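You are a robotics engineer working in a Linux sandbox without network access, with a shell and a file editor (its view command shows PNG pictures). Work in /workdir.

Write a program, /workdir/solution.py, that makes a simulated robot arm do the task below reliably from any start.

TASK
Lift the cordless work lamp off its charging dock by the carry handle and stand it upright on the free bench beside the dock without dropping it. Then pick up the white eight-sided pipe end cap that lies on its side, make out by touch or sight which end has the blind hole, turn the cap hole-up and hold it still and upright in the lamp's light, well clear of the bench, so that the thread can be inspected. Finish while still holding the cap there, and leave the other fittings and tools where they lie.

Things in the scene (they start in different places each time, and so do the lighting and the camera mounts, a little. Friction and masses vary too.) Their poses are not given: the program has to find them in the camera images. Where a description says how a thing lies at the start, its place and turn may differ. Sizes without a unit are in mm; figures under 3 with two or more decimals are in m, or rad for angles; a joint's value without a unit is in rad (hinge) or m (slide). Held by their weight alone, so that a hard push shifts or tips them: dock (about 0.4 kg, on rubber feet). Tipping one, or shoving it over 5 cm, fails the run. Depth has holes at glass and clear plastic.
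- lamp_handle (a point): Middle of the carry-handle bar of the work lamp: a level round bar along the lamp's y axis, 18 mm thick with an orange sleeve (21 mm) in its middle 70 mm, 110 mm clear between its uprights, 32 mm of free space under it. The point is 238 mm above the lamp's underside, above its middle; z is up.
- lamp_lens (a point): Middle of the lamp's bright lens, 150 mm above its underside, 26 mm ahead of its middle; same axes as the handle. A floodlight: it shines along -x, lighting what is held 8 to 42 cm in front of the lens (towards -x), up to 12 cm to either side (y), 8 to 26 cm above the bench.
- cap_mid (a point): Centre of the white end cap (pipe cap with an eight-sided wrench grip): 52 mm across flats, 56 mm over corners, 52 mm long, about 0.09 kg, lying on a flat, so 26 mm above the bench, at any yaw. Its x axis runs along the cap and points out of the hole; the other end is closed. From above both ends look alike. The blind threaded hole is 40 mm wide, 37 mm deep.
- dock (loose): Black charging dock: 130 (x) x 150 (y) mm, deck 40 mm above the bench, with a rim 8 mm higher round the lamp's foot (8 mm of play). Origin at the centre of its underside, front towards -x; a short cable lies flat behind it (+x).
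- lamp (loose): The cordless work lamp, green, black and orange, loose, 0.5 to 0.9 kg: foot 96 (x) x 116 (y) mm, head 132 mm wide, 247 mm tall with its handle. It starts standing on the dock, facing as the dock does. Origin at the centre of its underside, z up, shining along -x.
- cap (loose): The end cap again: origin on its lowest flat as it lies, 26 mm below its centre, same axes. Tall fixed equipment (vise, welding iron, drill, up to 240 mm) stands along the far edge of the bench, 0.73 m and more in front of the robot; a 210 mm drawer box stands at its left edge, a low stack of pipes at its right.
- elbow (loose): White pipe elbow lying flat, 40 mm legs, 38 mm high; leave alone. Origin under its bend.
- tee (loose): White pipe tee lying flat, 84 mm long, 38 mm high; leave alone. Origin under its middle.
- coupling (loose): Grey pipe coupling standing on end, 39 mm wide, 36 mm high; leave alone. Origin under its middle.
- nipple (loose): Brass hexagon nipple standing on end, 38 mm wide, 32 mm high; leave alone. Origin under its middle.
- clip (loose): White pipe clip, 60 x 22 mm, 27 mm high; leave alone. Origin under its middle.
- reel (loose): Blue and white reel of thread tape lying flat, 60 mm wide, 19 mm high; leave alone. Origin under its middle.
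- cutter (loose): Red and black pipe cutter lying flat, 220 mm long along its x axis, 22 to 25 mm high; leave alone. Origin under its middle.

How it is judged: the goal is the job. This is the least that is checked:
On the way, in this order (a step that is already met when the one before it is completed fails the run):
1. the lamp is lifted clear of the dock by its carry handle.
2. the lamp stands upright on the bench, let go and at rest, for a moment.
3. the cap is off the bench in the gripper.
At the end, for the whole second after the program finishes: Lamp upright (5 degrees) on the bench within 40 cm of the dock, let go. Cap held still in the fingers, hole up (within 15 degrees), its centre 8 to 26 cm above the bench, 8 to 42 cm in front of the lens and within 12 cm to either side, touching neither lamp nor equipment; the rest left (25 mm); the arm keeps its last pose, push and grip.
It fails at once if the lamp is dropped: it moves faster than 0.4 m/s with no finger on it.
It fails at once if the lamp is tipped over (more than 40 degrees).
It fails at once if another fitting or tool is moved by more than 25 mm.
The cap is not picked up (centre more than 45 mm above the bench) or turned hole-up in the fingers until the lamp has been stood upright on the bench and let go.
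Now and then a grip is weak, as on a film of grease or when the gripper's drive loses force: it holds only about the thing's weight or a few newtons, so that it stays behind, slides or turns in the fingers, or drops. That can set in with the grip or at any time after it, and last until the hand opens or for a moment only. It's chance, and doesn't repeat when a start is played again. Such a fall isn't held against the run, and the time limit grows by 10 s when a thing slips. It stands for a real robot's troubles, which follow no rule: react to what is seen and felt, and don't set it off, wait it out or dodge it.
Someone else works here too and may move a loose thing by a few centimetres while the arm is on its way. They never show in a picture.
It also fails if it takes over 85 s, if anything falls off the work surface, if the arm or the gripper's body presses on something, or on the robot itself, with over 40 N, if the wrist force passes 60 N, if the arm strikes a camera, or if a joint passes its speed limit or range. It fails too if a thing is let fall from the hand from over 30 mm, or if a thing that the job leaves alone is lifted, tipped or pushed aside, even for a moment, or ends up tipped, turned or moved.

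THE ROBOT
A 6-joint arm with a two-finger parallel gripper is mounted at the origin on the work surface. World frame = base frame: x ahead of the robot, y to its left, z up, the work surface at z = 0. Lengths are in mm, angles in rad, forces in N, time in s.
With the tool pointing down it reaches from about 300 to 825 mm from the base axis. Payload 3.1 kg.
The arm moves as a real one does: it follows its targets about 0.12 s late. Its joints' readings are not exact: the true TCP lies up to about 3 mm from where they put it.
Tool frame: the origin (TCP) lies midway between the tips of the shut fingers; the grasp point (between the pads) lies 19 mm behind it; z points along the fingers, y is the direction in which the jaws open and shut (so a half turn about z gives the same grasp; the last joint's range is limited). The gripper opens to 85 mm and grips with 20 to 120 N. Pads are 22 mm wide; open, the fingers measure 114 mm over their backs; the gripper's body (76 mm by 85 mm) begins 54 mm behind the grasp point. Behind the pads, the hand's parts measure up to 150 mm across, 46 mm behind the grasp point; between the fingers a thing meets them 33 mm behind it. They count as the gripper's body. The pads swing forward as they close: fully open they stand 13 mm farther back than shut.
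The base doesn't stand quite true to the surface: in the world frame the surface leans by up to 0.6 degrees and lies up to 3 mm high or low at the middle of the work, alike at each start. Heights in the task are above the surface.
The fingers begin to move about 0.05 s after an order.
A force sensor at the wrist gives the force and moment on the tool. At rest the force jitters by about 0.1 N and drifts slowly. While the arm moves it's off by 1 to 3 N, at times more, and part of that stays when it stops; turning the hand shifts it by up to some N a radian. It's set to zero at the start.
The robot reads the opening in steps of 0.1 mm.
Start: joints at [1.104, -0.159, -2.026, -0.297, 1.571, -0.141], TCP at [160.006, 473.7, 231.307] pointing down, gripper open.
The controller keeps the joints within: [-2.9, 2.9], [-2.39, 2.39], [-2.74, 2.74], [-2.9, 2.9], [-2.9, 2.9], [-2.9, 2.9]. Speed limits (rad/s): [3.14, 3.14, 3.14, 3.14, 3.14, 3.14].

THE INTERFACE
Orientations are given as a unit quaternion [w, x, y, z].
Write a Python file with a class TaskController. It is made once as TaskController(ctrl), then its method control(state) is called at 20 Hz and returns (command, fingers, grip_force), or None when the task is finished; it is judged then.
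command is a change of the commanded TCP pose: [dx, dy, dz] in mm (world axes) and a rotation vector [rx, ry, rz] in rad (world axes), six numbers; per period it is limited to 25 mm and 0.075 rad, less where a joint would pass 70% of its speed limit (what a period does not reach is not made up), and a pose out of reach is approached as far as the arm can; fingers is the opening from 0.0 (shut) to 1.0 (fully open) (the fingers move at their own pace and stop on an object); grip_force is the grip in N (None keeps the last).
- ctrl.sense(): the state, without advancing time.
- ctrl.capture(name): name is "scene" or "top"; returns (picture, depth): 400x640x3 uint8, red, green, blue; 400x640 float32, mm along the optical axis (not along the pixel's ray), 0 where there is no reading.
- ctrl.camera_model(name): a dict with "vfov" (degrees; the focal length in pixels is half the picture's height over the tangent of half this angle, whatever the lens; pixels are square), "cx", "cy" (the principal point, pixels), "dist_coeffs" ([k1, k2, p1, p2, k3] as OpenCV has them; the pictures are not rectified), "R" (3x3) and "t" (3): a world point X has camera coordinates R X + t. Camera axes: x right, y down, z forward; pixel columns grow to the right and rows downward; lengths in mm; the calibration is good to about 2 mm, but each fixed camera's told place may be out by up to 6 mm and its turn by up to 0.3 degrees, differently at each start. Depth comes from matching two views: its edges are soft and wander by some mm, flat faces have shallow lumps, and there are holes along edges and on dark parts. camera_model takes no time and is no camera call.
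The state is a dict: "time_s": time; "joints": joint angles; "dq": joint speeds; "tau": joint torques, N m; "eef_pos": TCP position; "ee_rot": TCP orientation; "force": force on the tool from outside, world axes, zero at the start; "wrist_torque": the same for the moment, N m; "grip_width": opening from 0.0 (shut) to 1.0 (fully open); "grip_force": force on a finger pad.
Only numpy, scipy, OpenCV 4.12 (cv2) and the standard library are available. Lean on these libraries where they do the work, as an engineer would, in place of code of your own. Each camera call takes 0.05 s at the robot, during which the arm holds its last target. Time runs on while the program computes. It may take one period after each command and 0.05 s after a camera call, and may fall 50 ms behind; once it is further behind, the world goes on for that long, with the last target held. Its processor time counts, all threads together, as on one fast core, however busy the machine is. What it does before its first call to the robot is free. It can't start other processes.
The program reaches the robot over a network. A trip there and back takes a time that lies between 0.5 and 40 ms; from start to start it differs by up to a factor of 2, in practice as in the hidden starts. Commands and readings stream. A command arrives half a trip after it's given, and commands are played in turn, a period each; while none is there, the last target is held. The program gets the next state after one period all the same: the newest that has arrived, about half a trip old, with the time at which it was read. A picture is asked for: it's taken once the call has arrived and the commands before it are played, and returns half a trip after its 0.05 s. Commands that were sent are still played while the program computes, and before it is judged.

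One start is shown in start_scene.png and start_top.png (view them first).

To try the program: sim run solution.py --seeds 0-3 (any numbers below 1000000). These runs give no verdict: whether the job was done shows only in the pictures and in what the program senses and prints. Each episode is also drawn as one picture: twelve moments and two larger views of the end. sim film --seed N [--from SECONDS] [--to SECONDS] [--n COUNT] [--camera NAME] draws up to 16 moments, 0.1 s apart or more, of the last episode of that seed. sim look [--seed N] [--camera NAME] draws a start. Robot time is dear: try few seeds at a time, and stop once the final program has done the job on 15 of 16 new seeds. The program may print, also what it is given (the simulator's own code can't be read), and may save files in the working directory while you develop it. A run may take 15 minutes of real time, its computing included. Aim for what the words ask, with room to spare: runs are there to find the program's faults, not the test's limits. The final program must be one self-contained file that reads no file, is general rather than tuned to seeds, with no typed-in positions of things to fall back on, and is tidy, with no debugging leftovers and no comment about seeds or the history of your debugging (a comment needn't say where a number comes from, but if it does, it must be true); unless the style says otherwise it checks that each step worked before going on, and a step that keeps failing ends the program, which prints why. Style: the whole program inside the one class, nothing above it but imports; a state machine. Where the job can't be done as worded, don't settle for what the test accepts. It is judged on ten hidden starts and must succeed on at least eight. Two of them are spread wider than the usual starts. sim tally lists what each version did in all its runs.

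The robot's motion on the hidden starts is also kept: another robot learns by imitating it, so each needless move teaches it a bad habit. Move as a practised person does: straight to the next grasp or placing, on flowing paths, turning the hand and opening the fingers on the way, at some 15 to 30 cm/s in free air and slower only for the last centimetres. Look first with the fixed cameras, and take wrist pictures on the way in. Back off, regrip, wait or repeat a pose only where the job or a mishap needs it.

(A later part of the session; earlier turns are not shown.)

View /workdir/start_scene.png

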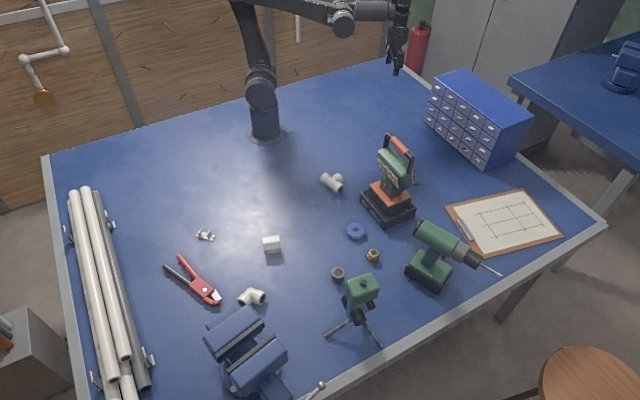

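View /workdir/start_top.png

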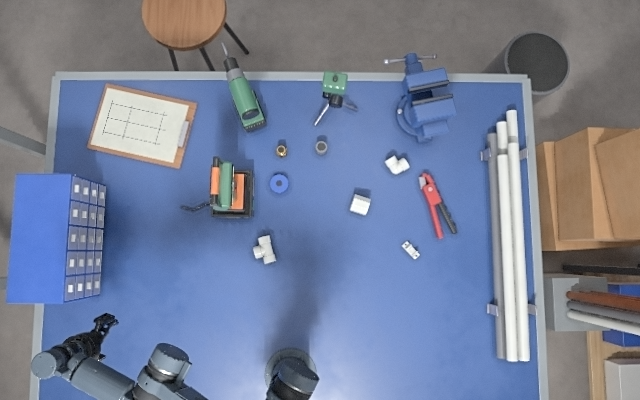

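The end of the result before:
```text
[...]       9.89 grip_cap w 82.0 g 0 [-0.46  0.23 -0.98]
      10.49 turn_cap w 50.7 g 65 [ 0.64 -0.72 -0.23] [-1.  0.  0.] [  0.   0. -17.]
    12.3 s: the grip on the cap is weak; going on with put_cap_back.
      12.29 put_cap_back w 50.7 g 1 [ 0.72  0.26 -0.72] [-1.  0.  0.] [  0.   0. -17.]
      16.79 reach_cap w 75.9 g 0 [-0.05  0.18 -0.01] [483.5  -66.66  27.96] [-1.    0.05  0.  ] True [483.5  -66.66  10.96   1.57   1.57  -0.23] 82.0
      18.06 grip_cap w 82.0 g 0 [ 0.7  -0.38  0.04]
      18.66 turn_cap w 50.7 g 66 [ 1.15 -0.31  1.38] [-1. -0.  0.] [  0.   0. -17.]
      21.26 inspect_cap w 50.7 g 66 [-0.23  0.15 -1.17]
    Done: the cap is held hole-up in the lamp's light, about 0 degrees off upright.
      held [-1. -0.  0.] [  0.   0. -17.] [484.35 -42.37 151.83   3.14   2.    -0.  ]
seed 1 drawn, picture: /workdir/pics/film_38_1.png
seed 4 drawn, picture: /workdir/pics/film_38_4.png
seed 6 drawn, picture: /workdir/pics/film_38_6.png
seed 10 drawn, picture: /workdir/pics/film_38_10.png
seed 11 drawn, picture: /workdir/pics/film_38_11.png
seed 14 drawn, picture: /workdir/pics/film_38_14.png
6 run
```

View /workdir/pics/film_38_10.png

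```bash
cd /workdir; python3 rep.py t 95804 4 5.3;python3 rep.py t 95804 9 10.6; python3 rep.py t 87299 18.8 22.3 | awk 'NR%2'; python3 rep.py t 89455 14.4 15.6; python3 rep.py c 56123 62594 87299 89455
```

View /workdir/o.png

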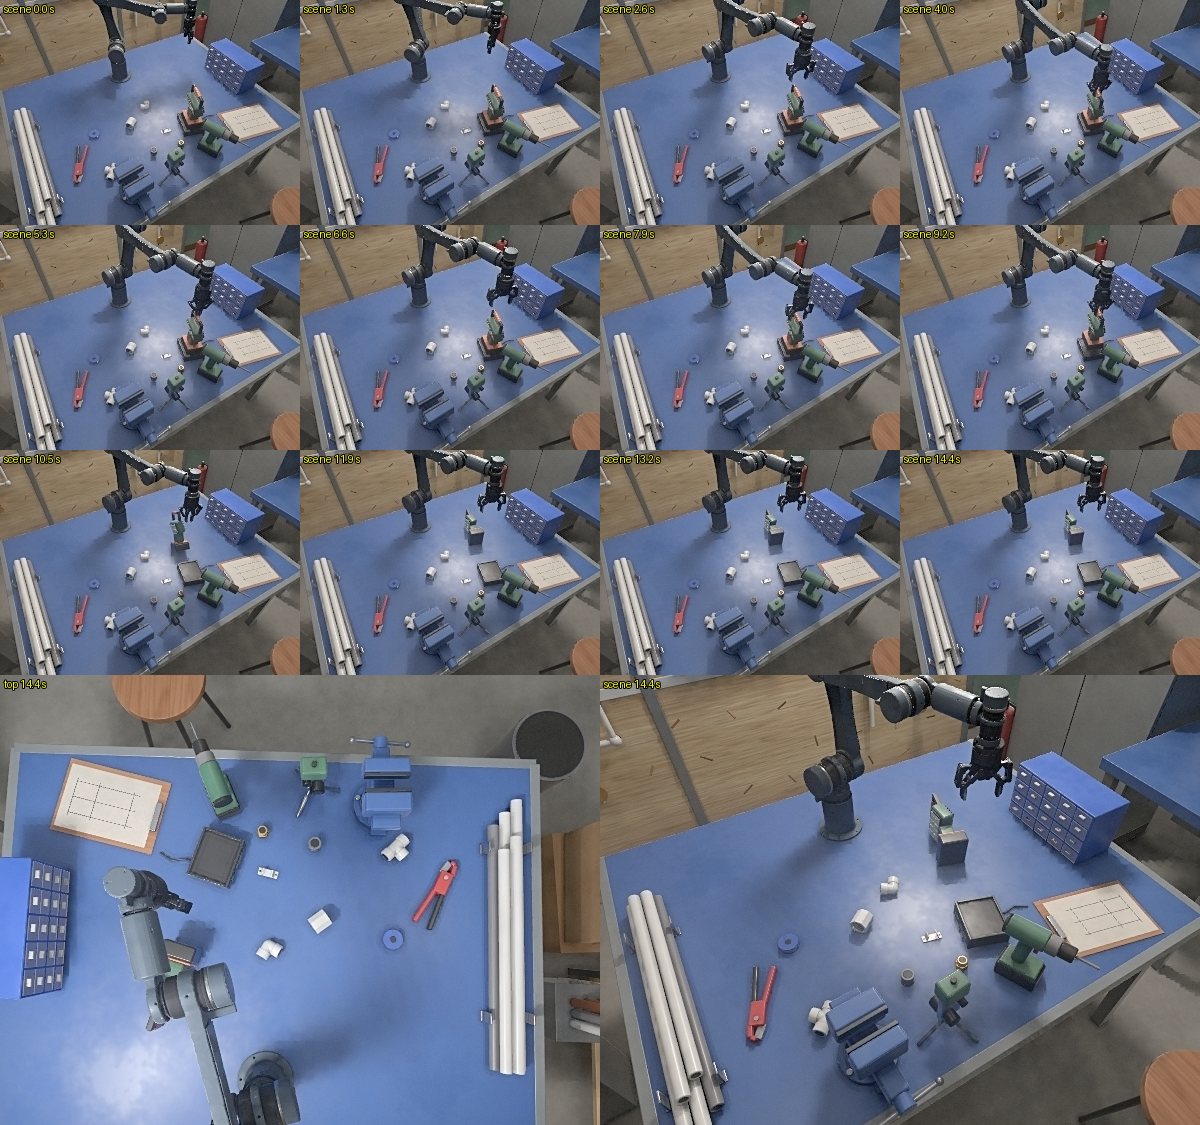

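```text
4.03 grip_lamp [644.05 171.61 252.42] [ 0.03  0.43 -0.07] F [ 1.91  0.1  -0.76] T [ 0.11 -0.33  0.06] w 17.2 g 23
4.08 grip_lamp [644.13 171.67 252.58] [0.12 0.5  0.09] F [1.6  0.42 0.27] T [-0.03 -0.21 -0.01] w 15.6 g 97
4.12 lift_lamp [644.12 171.66 252.56] [ 0.1   0.49 -0.8 ] F [1.63 0.35 0.37] T [ 0.01 -0.22 -0.  ] w 15.6 g 97
4.17 lift_lamp [644.11 171.68 252.58] [ 0.1   0.5  -3.29] F [1.75 0.21 0.48] T [-0.   -0.24  0.05] w 15.6 g 97
4.22 lift_lamp [644.06 171.73 252.59] [ 0.04  0.56 -7.47] F [-0.06  0.24  0.7 ] T [0.02 0.02 0.08] w 15.6 g 97
4.28 lift_lamp [644.05 171.78 252.61] [  0.04   0.6  -12.8 ] F [-0.36 -0.02  1.33] T [-0.03  0.07  0.11] w 15.6 g 97
4.33 lift_lamp [643.92 171.75 252.49] [ -0.09   0.57 -18.31] F [1.53 0.29 2.14] T [ 0.   -0.26  0.06] w 16.6 g 47
4.38 lift_lamp [643.12 171.61 252.57] [ -0.9    0.43 -23.62] F [ 2.22  0.38 -1.34] T [ 0.05 -0.37  0.02] w 16.6 g 43
4.42 lift_lamp [642.09 171.45 253.36] [ -1.92   0.28 -28.22] F [ 0.9  -0.24 -5.35] T [ 0.03 -0.18  0.  ] w 16.6 g 42
4.47 lift_lamp [641.8  171.52 256.18] [ -2.22   0.34 -30.75] F [-0.04  0.12 -6.47] T [ 0.03 -0.02  0.01] w 16.6 g 39
4.53 lift_lamp [642.06 171.58 261.23] [ -1.96   0.4  -29.9 ] F [-1.05 -0.07 -6.21] T [-0.03  0.01  0.02] w 16.6 g 35
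4.58 lift_lamp [642.72 171.39 268.22] [ -1.29   0.21 -25.42] F [-0.68 -1.3  -5.67] T [-0.04  0.01  0.03] w 16.6 g 29
4.62 lift_lamp [643.51 171.16 276.09] [ -0.51  -0.01 -18.4 ] F [ 0.75 -0.73 -3.32] T [-0.05  0.01  0.01] w 16.6 g 24
4.67 lift_lamp [645.26 170.94 286.25] [ 1.25 -0.23 -8.25] F [0.53 0.05 1.7 ] T [ 0.03 -0.04  0.01] w 11.1 g 0
4.72 lift_lamp [645.62 171.31 293.25] [ 1.6   0.13 -1.25] F [ 0.65 -0.36  2.1 ] T [-0.01 -0.02 -0.  ] w 3.1 g 0
4.78 lift_lamp [644.79 171.68 294.38] [ 0.78  0.5  -0.11] F [-0.09  0.53  0.42] T [ 0.01  0.02 -0.  ] w 0.1 g 0
4.83 lift_lamp [644.05 171.66 293.69] [ 0.04  0.48 -0.81] F [ 0.47  0.25 -0.13] T [-0.  0. -0.] w 0.0 g 0
4.88 lift_lamp [643.77 171.44 293.5 ] [-0.25  0.26 -1.  ] F [ 0.16  0.11 -0.2 ] T [-0.01 -0.    0.  ] w 0.0 g 0
4.92 lift_lamp [643.81 171.4  293.79] [-0.21  0.23 -0.71] F [0.18 0.14 0.08] T [-0.01  0.   -0.  ] w 0.0 g 0
4.97 lift_lamp [643.82 171.45 293.89] [-0.2   0.27 -0.6 ] F [ 0.17  0.15 -0.03] T [-0.01 -0.   -0.  ] w 0.0 g 0
5.03 lift_lamp [643.8  171.41 293.86] [-0.22  0.23 -0.63] F [ 0.05 -0.07 -0.07] T [-0.02 -0.    0.01] w 0.0 g 0
5.08 lift_lamp [643.8  171.42 293.92] [-0.21  0.25 -0.58] F [ 0.18  0.02 -0.19] T [-0.01 -0.   -0.  ] w 0.0 g 0
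5.12 lift_lamp [643.82 171.43 293.97] [-0.19  0.25 -0.53] F [ 0.01  0.03 -0.22] T [-0.  0. -0.] w 0.0 g 0
5.17 find_lamp [643.84 171.41 294.01] [-0.17  0.23 -0.49] F [ 0.09 -0.03 -0.14] T [-0.01  0.    0.  ] w 0.0 g 0
5.22 find_lamp [643.84 171.45 294.03] [-0.18  0.27 -0.47] F [ 0.09 -0.04 -0.11] T [-0.01  0.    0.01] w 0.0 g 0
5.28 find_lamp [643.86 171.42 294.06] [-0.16  0.25 -0.44] F [ 0.15  0.02 -0.14] T [-0.01  0.    0.  ] w 1.3 g 0
9.04 lift_lamp [643.06 170.98 274.19] [ -0.92  -0.26 -20.3 ] F [-0.07  0.81 -8.68] T [0.04 0.03 0.01] w 15.6 g 97
9.09 carry_lamp [643.98 171.03 282.1 ] [  1.22  -0.63 -12.39] F [ 0.91  0.37 -6.46] T [ 0.04 -0.25  0.01] w 15.6 g 97
9.14 carry_lamp [644.54 170.86 288.23] [ 3.86 -1.54 -6.26] F [ 1.45  0.81 -5.65] T [-0.   -0.27 -0.01] w 15.6 g 97
9.19 carry_lamp [644.53 170.61 291.64] [ 7.88 -3.21 -2.85] F [ 0.99 -0.19 -6.44] T [-0.1  -0.15  0.  ] w 15.6 g 97
9.24 carry_lamp [643.71 170.42 292.55] [12.76 -5.41 -1.94] F [ 0.28 -0.33 -8.01] T [-0.03 -0.03  0.01] w 15.6 g 97
9.29 carry_lamp [642.83 170.78 293.49] [19.2  -7.63 -1.  ] F [  0.56  -0.66 -10.7 ] T [-0.12  0.12  0.  ] w 15.6 g 97
9.34 carry_lamp [640.64 171.77 295.95] [25.91 -9.79  1.46] F [ 1.48 -1.36 -7.32] T [-0.05 -0.11  0.03] w 15.6 g 97
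9.39 carry_lamp [635.86 173.46 297.05] [ 30.49 -11.4    2.57] F [ 1.11 -1.01 -6.91] T [-0.06 -0.41  0.01] w 15.6 g 97
9.44 carry_lamp [629.5  175.56 296.5 ] [ 33.5  -12.61   2.01] F [ 1.94 -1.6  -8.38] T [-0.19 -0.45  0.01] w 15.6 g 97
9.49 carry_lamp [621.74 178.15 295.9 ] [ 35.1  -13.32   1.42] F [ 0.92 -2.43 -8.74] T [-0.17 -0.17  0.01] w 15.6 g 97
9.54 carry_lamp [613.01 181.49 295.85] [ 35.74 -13.29   1.36] F [-0.23  0.45 -8.27] T [-0.03  0.09  0.01] w 15.6 g 97
9.59 carry_lamp [603.86 185.17 296.13] [ 35.95 -12.91   1.64] F [-0.39 -0.17 -8.27] T [ 0.01  0.19 -0.  ] w 15.6 g 97
9.64 carry_lamp [594.59 188.95 296.49] [ 36.04 -12.44   2.01] F [ 0.14  0.94 -8.14] T [0.03 0.07 0.01] w 15.6 g 97
9.69 carry_lamp [585.32 192.39 296.83] [ 36.14 -12.3    2.34] F [-0.16  0.71 -8.08] T [ 0.04 -0.06  0.01] w 15.6 g 97
9.74 carry_lamp [576.03 195.62 297.1 ] [ 36.22 -12.38   2.61] F [ 0.83 -0.45 -7.56] T [-0.02 -0.08  0.01] w 15.6 g 97
9.79 carry_lamp [566.69 198.72 297.22] [ 36.24 -12.58   2.83] F [ 0.15 -1.05 -7.56] T [-0.05 -0.02  0.  ] w 15.6 g 97
9.84 carry_lamp [557.29 201.87 297.24] [ 36.17 -12.72   3.71] F [-0.31  0.1  -7.68] T [-0.06  0.05  0.01] w 15.6 g 97
9.89 carry_lamp [547.87 205.21 297.26] [ 35.92 -12.62   5.68] F [ 0.44  0.29 -8.62] T [0.   0.05 0.  ] w 15.6 g 97
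9.94 carry_lamp [538.51 208.54 297.32] [ 35.39 -12.4    9.05] F [-0.93 -0.55 -8.2 ] T [ 0.    0.05 -0.  ] w 15.6 g 97
9.99 carry_lamp [529.28 211.86 297.16] [ 34.29 -11.95  13.78] F [-0.46  0.26 -8.6 ] T [-0.02  0.03  0.  ] w 15.6 g 97
10.04 carry_lamp [520.15 215.19 296.33] [ 32.09 -11.07  19.41] F [-0.65  0.13 -8.42] T [-0.02  0.03  0.01] w 15.6 g 97
10.09 carry_lamp [511.25 218.43 294.35] [28.73 -9.79 25.34] F [-0.87 -0.9  -7.27] T [-0.02  0.06  0.  ] w 15.6 g 97
10.14 carry_lamp [502.77 221.54 290.88] [24.26 -8.09 30.83] F [-1.26 -0.33 -5.89] T [-0.01  0.11 -0.05] w 17.1 g 20
10.19 carry_lamp [495.96 224.82 287.91] [13.44 -3.4  18.9 ] F [-0.22 -0.19  0.99] T [-0.02  0.04  0.  ] w 23.9 g 0
10.24 carry_lamp [489.83 228.13 283.32] [1.77 1.86 6.39] F [-1.12 -1.11  1.77] T [-0.03  0.03  0.01] w 31.3 g 0
10.29 carry_lamp [483.45 231.42 275.55] [-11.54   7.6   -7.83] F [-1.35 -0.75 -0.97] T [-0.06  0.11  0.01] w 38.7 g 0
10.34 release_lamp [480.03 235.6  272.5 ] [-14.96  11.78 -10.89] F [-4.94 11.81 -4.35] T [0.93 0.42 0.  ] w 43.5 g 0
10.39 release_lamp [483.34 232.13 277.  ] [-11.65   8.32  -6.38] F [ 0.5  -1.04 -1.04] T [-0.07  0.1   0.  ] w 37.1 g 0
10.44 find_lamp [488.38 229.46 283.05] [-6.61  5.64 -0.33] F [ 1.53 -1.32  0.14] T [-0.02 -0.04  0.  ] w 29.7 g 0
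10.49 find_lamp [492.05 227.34 287.37] [-2.94  3.53  3.99] F [ 1.36 -0.53  1.39] T [-0.01 -0.03  0.  ] w 22.2 g 0
10.54 find_lamp [494.06 224.85 288.1 ] [-0.93  1.04  4.72] F [ 0.64 -0.55  0.4 ] T [-0.01 -0.01 -0.  ] w 18.7 g 0
10.59 find_lamp [494.65 223.31 286.82] [-0.34 -0.5   3.43] F [ 0.83 -1.13 -0.31] T [-0.1  -0.04  0.  ] w 25.5 g 0
18.82 turn_cap [ 475.75 -121.25  111.92] [  2.93 -13.26 -10.68] F [0.43 0.23 0.08] T [-0.25 -0.27  0.01] w 50.7 g 65
18.92 turn_cap [ 473.27 -114.45  115.73] [  3.02 -13.47 -10.54] F [-0.3  -0.71 -0.6 ] T [-0.27 -0.36 -0.01] w 50.7 g 64
19.02 put_cap_back [ 470.74 -107.53  119.49] [  1.82 -10.07  -8.38] F [-0.58  0.12 -0.5 ] T [-0.36 -0.38  0.01] w 51.5 g 14
19.12 put_cap_back [ 468.56 -100.98  122.86] [-0.14 -3.54 -3.87] F [ 1.06 -0.93 -0.34] T [-0.4  -0.51 -0.03] w 50.6 g 69
19.22 put_cap_back [466.67 -98.18 123.39] [-1.57 -0.8  -0.92] F [-0.06 -0.04 -1.97] T [-0.44 -0.49 -0.01] w 50.6 g 69
19.32 put_cap_back [467.69 -98.55 123.44] [ 0.13 -1.25  2.78] F [ 0.37  0.1  -1.22] T [-0.39 -0.49 -0.04] w 50.6 g 69
19.42 put_cap_back [467.53 -99.27 121.  ] [ 0.86 -2.08  5.11] F [ 0.57 -0.43 -0.7 ] T [-0.42 -0.44  0.  ] w 50.6 g 69
19.52 put_cap_back [466.98 -99.42 117.48] [ 1.25 -2.36  6.58] F [-0.11 -0.63 -0.94] T [-0.38 -0.41  0.01] w 50.6 g 69
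19.62 put_cap_back [466.28 -99.19 113.23] [ 1.47 -2.24  7.25] F [ 0.59 -0.38  0.36] T [-0.32 -0.36  0.01] w 50.6 g 69
19.72 put_cap_back [465.44 -98.94 108.56] [ 1.48 -2.1   8.55] F [0.53 0.16 0.41] T [-0.25 -0.27  0.01] w 50.6 g 69
19.82 put_cap_back [464.65 -98.76 103.67] [ 1.45 -2.01 11.65] F [ 0.63 -0.11 -0.97] T [-0.19 -0.21  0.01] w 50.6 g 69
19.92 put_cap_back [463.96 -98.63  97.67] [ 1.39 -1.96 16.49] F [-0.38  0.16 -1.23] T [-0.14 -0.14  0.01] w 50.6 g 69
20.02 put_cap_back [463.36 -98.32  89.58] [ 1.19 -1.7  21.14] F [ 0.25 -0.02  0.66] T [-0.08 -0.06  0.01] w 50.6 g 69
20.12 put_cap_back [462.95 -97.55  80.25] [ 0.94 -0.95 26.93] F [-0.54 -0.52 -0.1 ] T [-0.07  0.02  0.02] w 50.6 g 69
20.22 put_cap_back [463.44 -95.75  69.07] [ 1.43  0.85 31.16] F [-0.65 -0.44  0.08] T [-0.03  0.05  0.01] w 50.6 g 69
20.32 put_cap_back [463.96 -93.04  54.24] [ 1.96  3.56 24.96] F [-0.23  1.47 -1.49] T [0.02 0.01 0.02] w 50.6 g 69
20.42 put_cap_back [463.47 -93.07  39.85] [ 1.46  3.53 13.93] F [ 0.63  0.07 -1.48] T [-0.03  0.02  0.  ] w 50.6 g 69
20.52 put_cap_back [463.29 -93.34  31.21] [1.28 3.26 8.24] F [-0.24  0.19 -1.42] T [-0.04  0.04  0.01] w 50.6 g 69
20.62 put_cap_back [463.45 -94.13  27.13] [1.44 2.47 7.12] F [-0.37 -0.33 -0.87] T [-0.02  0.02  0.01] w 50.6 g 69
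20.72 put_cap_back [463.19 -94.53  23.66] [1.19 2.07 6.6 ] F [ 0.02 -0.2  -0.67] T [-0.03  0.02  0.01] w 50.6 g 69
20.82 put_cap_back [462.9  -94.74  20.3 ] [0.9  1.86 6.2 ] F [-0.1  -0.69 -0.81] T [-0.02  0.01 -0.  ] w 50.6 g 69
20.92 put_cap_back [462.67 -94.86  17.05] [0.67 1.74 5.9 ] F [ 0.03 -0.11 -0.51] T [-0.02  0.02 -0.  ] w 50.6 g 69
21.02 put_cap_back [463.6  -95.58  15.14] [1.6  1.02 3.99] F [-0.7   0.25  7.35] T [0.03 0.04 0.01] w 50.6 g 70
21.12 put_cap_back [465.47 -96.49  14.64] [3.46 0.11 0.54] F [-3.33  1.25 21.18] T [0.12 0.24 0.03] w 50.6 g 72
21.22 put_cap_back [465.68 -96.58  14.65] [3.67 0.02 0.55] F [-1.35  0.94 17.84] T [ 0.   -0.13  0.02] w 50.6 g 72
21.32 put_cap_back [465.05 -96.5   14.84] [3.05 0.1  0.74] F [ 2.42 -0.53 10.08] T [-0.23 -0.68  0.03] w 50.6 g 71
21.42 put_cap_back [464.8  -96.46  14.87] [2.8  0.14 0.77] F [ 2.4  -0.64 10.21] T [-0.25 -0.71  0.02] w 50.6 g 71
21.52 put_cap_back [464.77 -96.45  14.87] [2.76 0.15 0.77] F [ 2.31 -0.57 10.51] T [-0.22 -0.71  0.01] w 50.6 g 71
21.62 put_cap_back [464.76 -96.45  14.86] [2.76 0.15 0.76] F [ 2.38 -0.51 10.68] T [-0.23 -0.72  0.03] w 50.6 g 71
21.72 put_cap_back [462.26 -95.57  12.24] [ 0.26  1.03 -1.86] F [-1.05  0.75 -1.85] T [0.01 0.07 0.01] w 57.5 g 0
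21.82 put_cap_back [461.89 -95.76  12.18] [-0.11  0.84 -1.92] F [-0.27  0.36  0.05] T [-0.02  0.04  0.  ] w 71.8 g 0
21.92 put_cap_back [461.68 -96.05  12.24] [-0.32  0.55 -5.33] F [-0.13  0.11  0.42] T [-0.04  0.02  0.01] w 75.9 g 0
22.02 put_cap_back [461.39 -96.41  12.95] [ -0.61   0.19 -14.91] F [ 0.28 -0.09 -0.13] T [-0.03 -0.    0.01] w 75.9 g 0
22.12 put_cap_back [460.8  -96.54  16.9 ] [ -1.21   0.06 -28.14] F [-0.18 -0.45 -0.88] T [-0.02 -0.01  0.  ] w 75.9 g 0
22.22 put_cap_back [459.3  -96.87  26.31] [ -2.7   -0.27 -42.79] F [ 0.36 -0.08 -0.3 ] T [-0.03 -0.02  0.01] w 75.9 g 0
14.44 put_cap_back [483.24 -66.27  20.01] [0.84 2.52 6.01] F [-0.19  0.46 -1.01] T [-0.01  0.02  0.  ] w 50.7 g 65
14.49 put_cap_back [483.07 -66.74  18.36] [0.67 2.05 5.85] F [-0.29  0.13 -0.98] T [-0.02  0.01 -0.  ] w 50.7 g 65
14.54 put_cap_back [482.94 -67.15  16.74] [0.53 1.64 5.72] F [-0.39 -0.42 -1.41] T [-0.02  0.01 -0.  ] w 50.7 g 65
14.59 put_cap_back [482.81 -67.56  15.14] [0.4  1.23 5.6 ] F [-0.25 -0.22 -1.51] T [-0.02  0.02 -0.  ] w 50.7 g 65
14.64 put_cap_back [482.7  -67.88  13.57] [0.3  0.91 5.51] F [-0.26 -0.43 -1.04] T [-0.01  0.01  0.01] w 50.7 g 65
14.69 put_cap_back [482.63 -68.17  12.02] [0.22 0.62 5.45] F [-0.29 -0.33 -0.94] T [-0.02  0.01 -0.  ] w 50.7 g 65
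14.74 put_cap_back [483.14 -68.49  11.21] [0.73 0.3  6.13] F [-1.25  0.14  2.7 ] T [0.05 0.13 0.01] w 50.7 g 65
14.79 put_cap_back [484.28 -68.87  11.09] [ 1.87 -0.08  4.53] F [-4.97  2.01 16.01] T [0.26 0.86 0.02] w 50.7 g 67
14.84 put_cap_back [485.39 -69.16  11.04] [ 2.99 -0.37  2.99] F [-7.17  2.34 25.51] T [0.47 1.46 0.01] w 50.7 g 68
14.89 put_cap_back [486.32 -69.36  11.02] [ 3.92 -0.57  1.49] F [-8.29  2.46 31.49] T [0.6  1.82 0.03] w 50.7 g 68
14.94 put_cap_back [486.4  -69.37  11.03] [ 4.   -0.58  1.49] F [-7.9   1.9  29.94] T [0.48 1.72 0.  ] w 50.7 g 68
14.99 put_cap_back [486.38 -69.36  11.06] [ 3.98 -0.57  1.52] F [-4.65  1.22 25.65] T [0.32 1.11 0.01] w 50.7 g 68
15.04 put_cap_back [486.21 -69.35  11.15] [ 3.81 -0.56  1.61] F [ 4.04 -0.95 14.15] T [-0.13 -0.55  0.  ] w 50.7 g 66
15.09 put_cap_back [485.9  -69.26  11.14] [ 3.5  -0.47  1.6 ] F [ 4.25 -0.85 13.79] T [-0.16 -0.54  0.01] w 50.7 g 66
15.14 put_cap_back [485.76 -69.22  11.13] [ 3.36 -0.43  1.59] F [ 4.32 -0.8  13.78] T [-0.15 -0.56  0.  ] w 50.7 g 66
15.19 put_cap_back [485.71 -69.21  11.13] [ 3.31 -0.42  1.59] F [ 4.15 -0.73 13.99] T [-0.14 -0.57  0.  ] w 50.7 g 66
15.24 put_cap_back [485.69 -69.2   11.12] [ 3.29 -0.42  1.58] F [ 4.16 -0.72 14.19] T [-0.15 -0.58  0.01] w 50.7 g 66
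15.29 put_cap_back [485.69 -69.2   11.12] [ 3.29 -0.41  1.58] F [ 4.26 -0.77 14.08] T [-0.16 -0.6   0.01] w 50.7 g 66
15.34 put_cap_back [485.68 -69.2   11.11] [ 3.28 -0.41  1.57] F [ 4.22 -0.86 14.14] T [-0.17 -0.6   0.  ] w 50.7 g 66
15.39 put_cap_back [485.69 -69.21  11.12] [ 3.29 -0.42  1.59] F [ 4.36 -0.83 14.12] T [-0.17 -0.61  0.01] w 50.7 g 66
15.44 put_cap_back [485.19 -69.08  10.63] [ 2.79 -0.29  1.09] F [ 2.92 -0.55  5.68] T [-0.11 -0.29 -0.01] w 52.2 g 3
15.49 put_cap_back [482.12 -68.17   7.5 ] [-0.28  0.62 -2.04] F [-1.01 -0.03 -2.55] T [ 0.02  0.1  -0.  ] w 59.0 g 0
15.54 put_cap_back [483.15 -68.41   8.7 ] [ 0.75  0.38 -0.84] F [ 2.22 -0.42  1.79] T [-0.02 -0.13 -0.01] w 66.1 g 0
15.59 put_cap_back [481.95 -68.37   7.52] [-0.45  0.42 -3.28] F [-0.5  -0.17 -1.04] T [-0.03  0.04  0.  ] w 73.0 g 0
```

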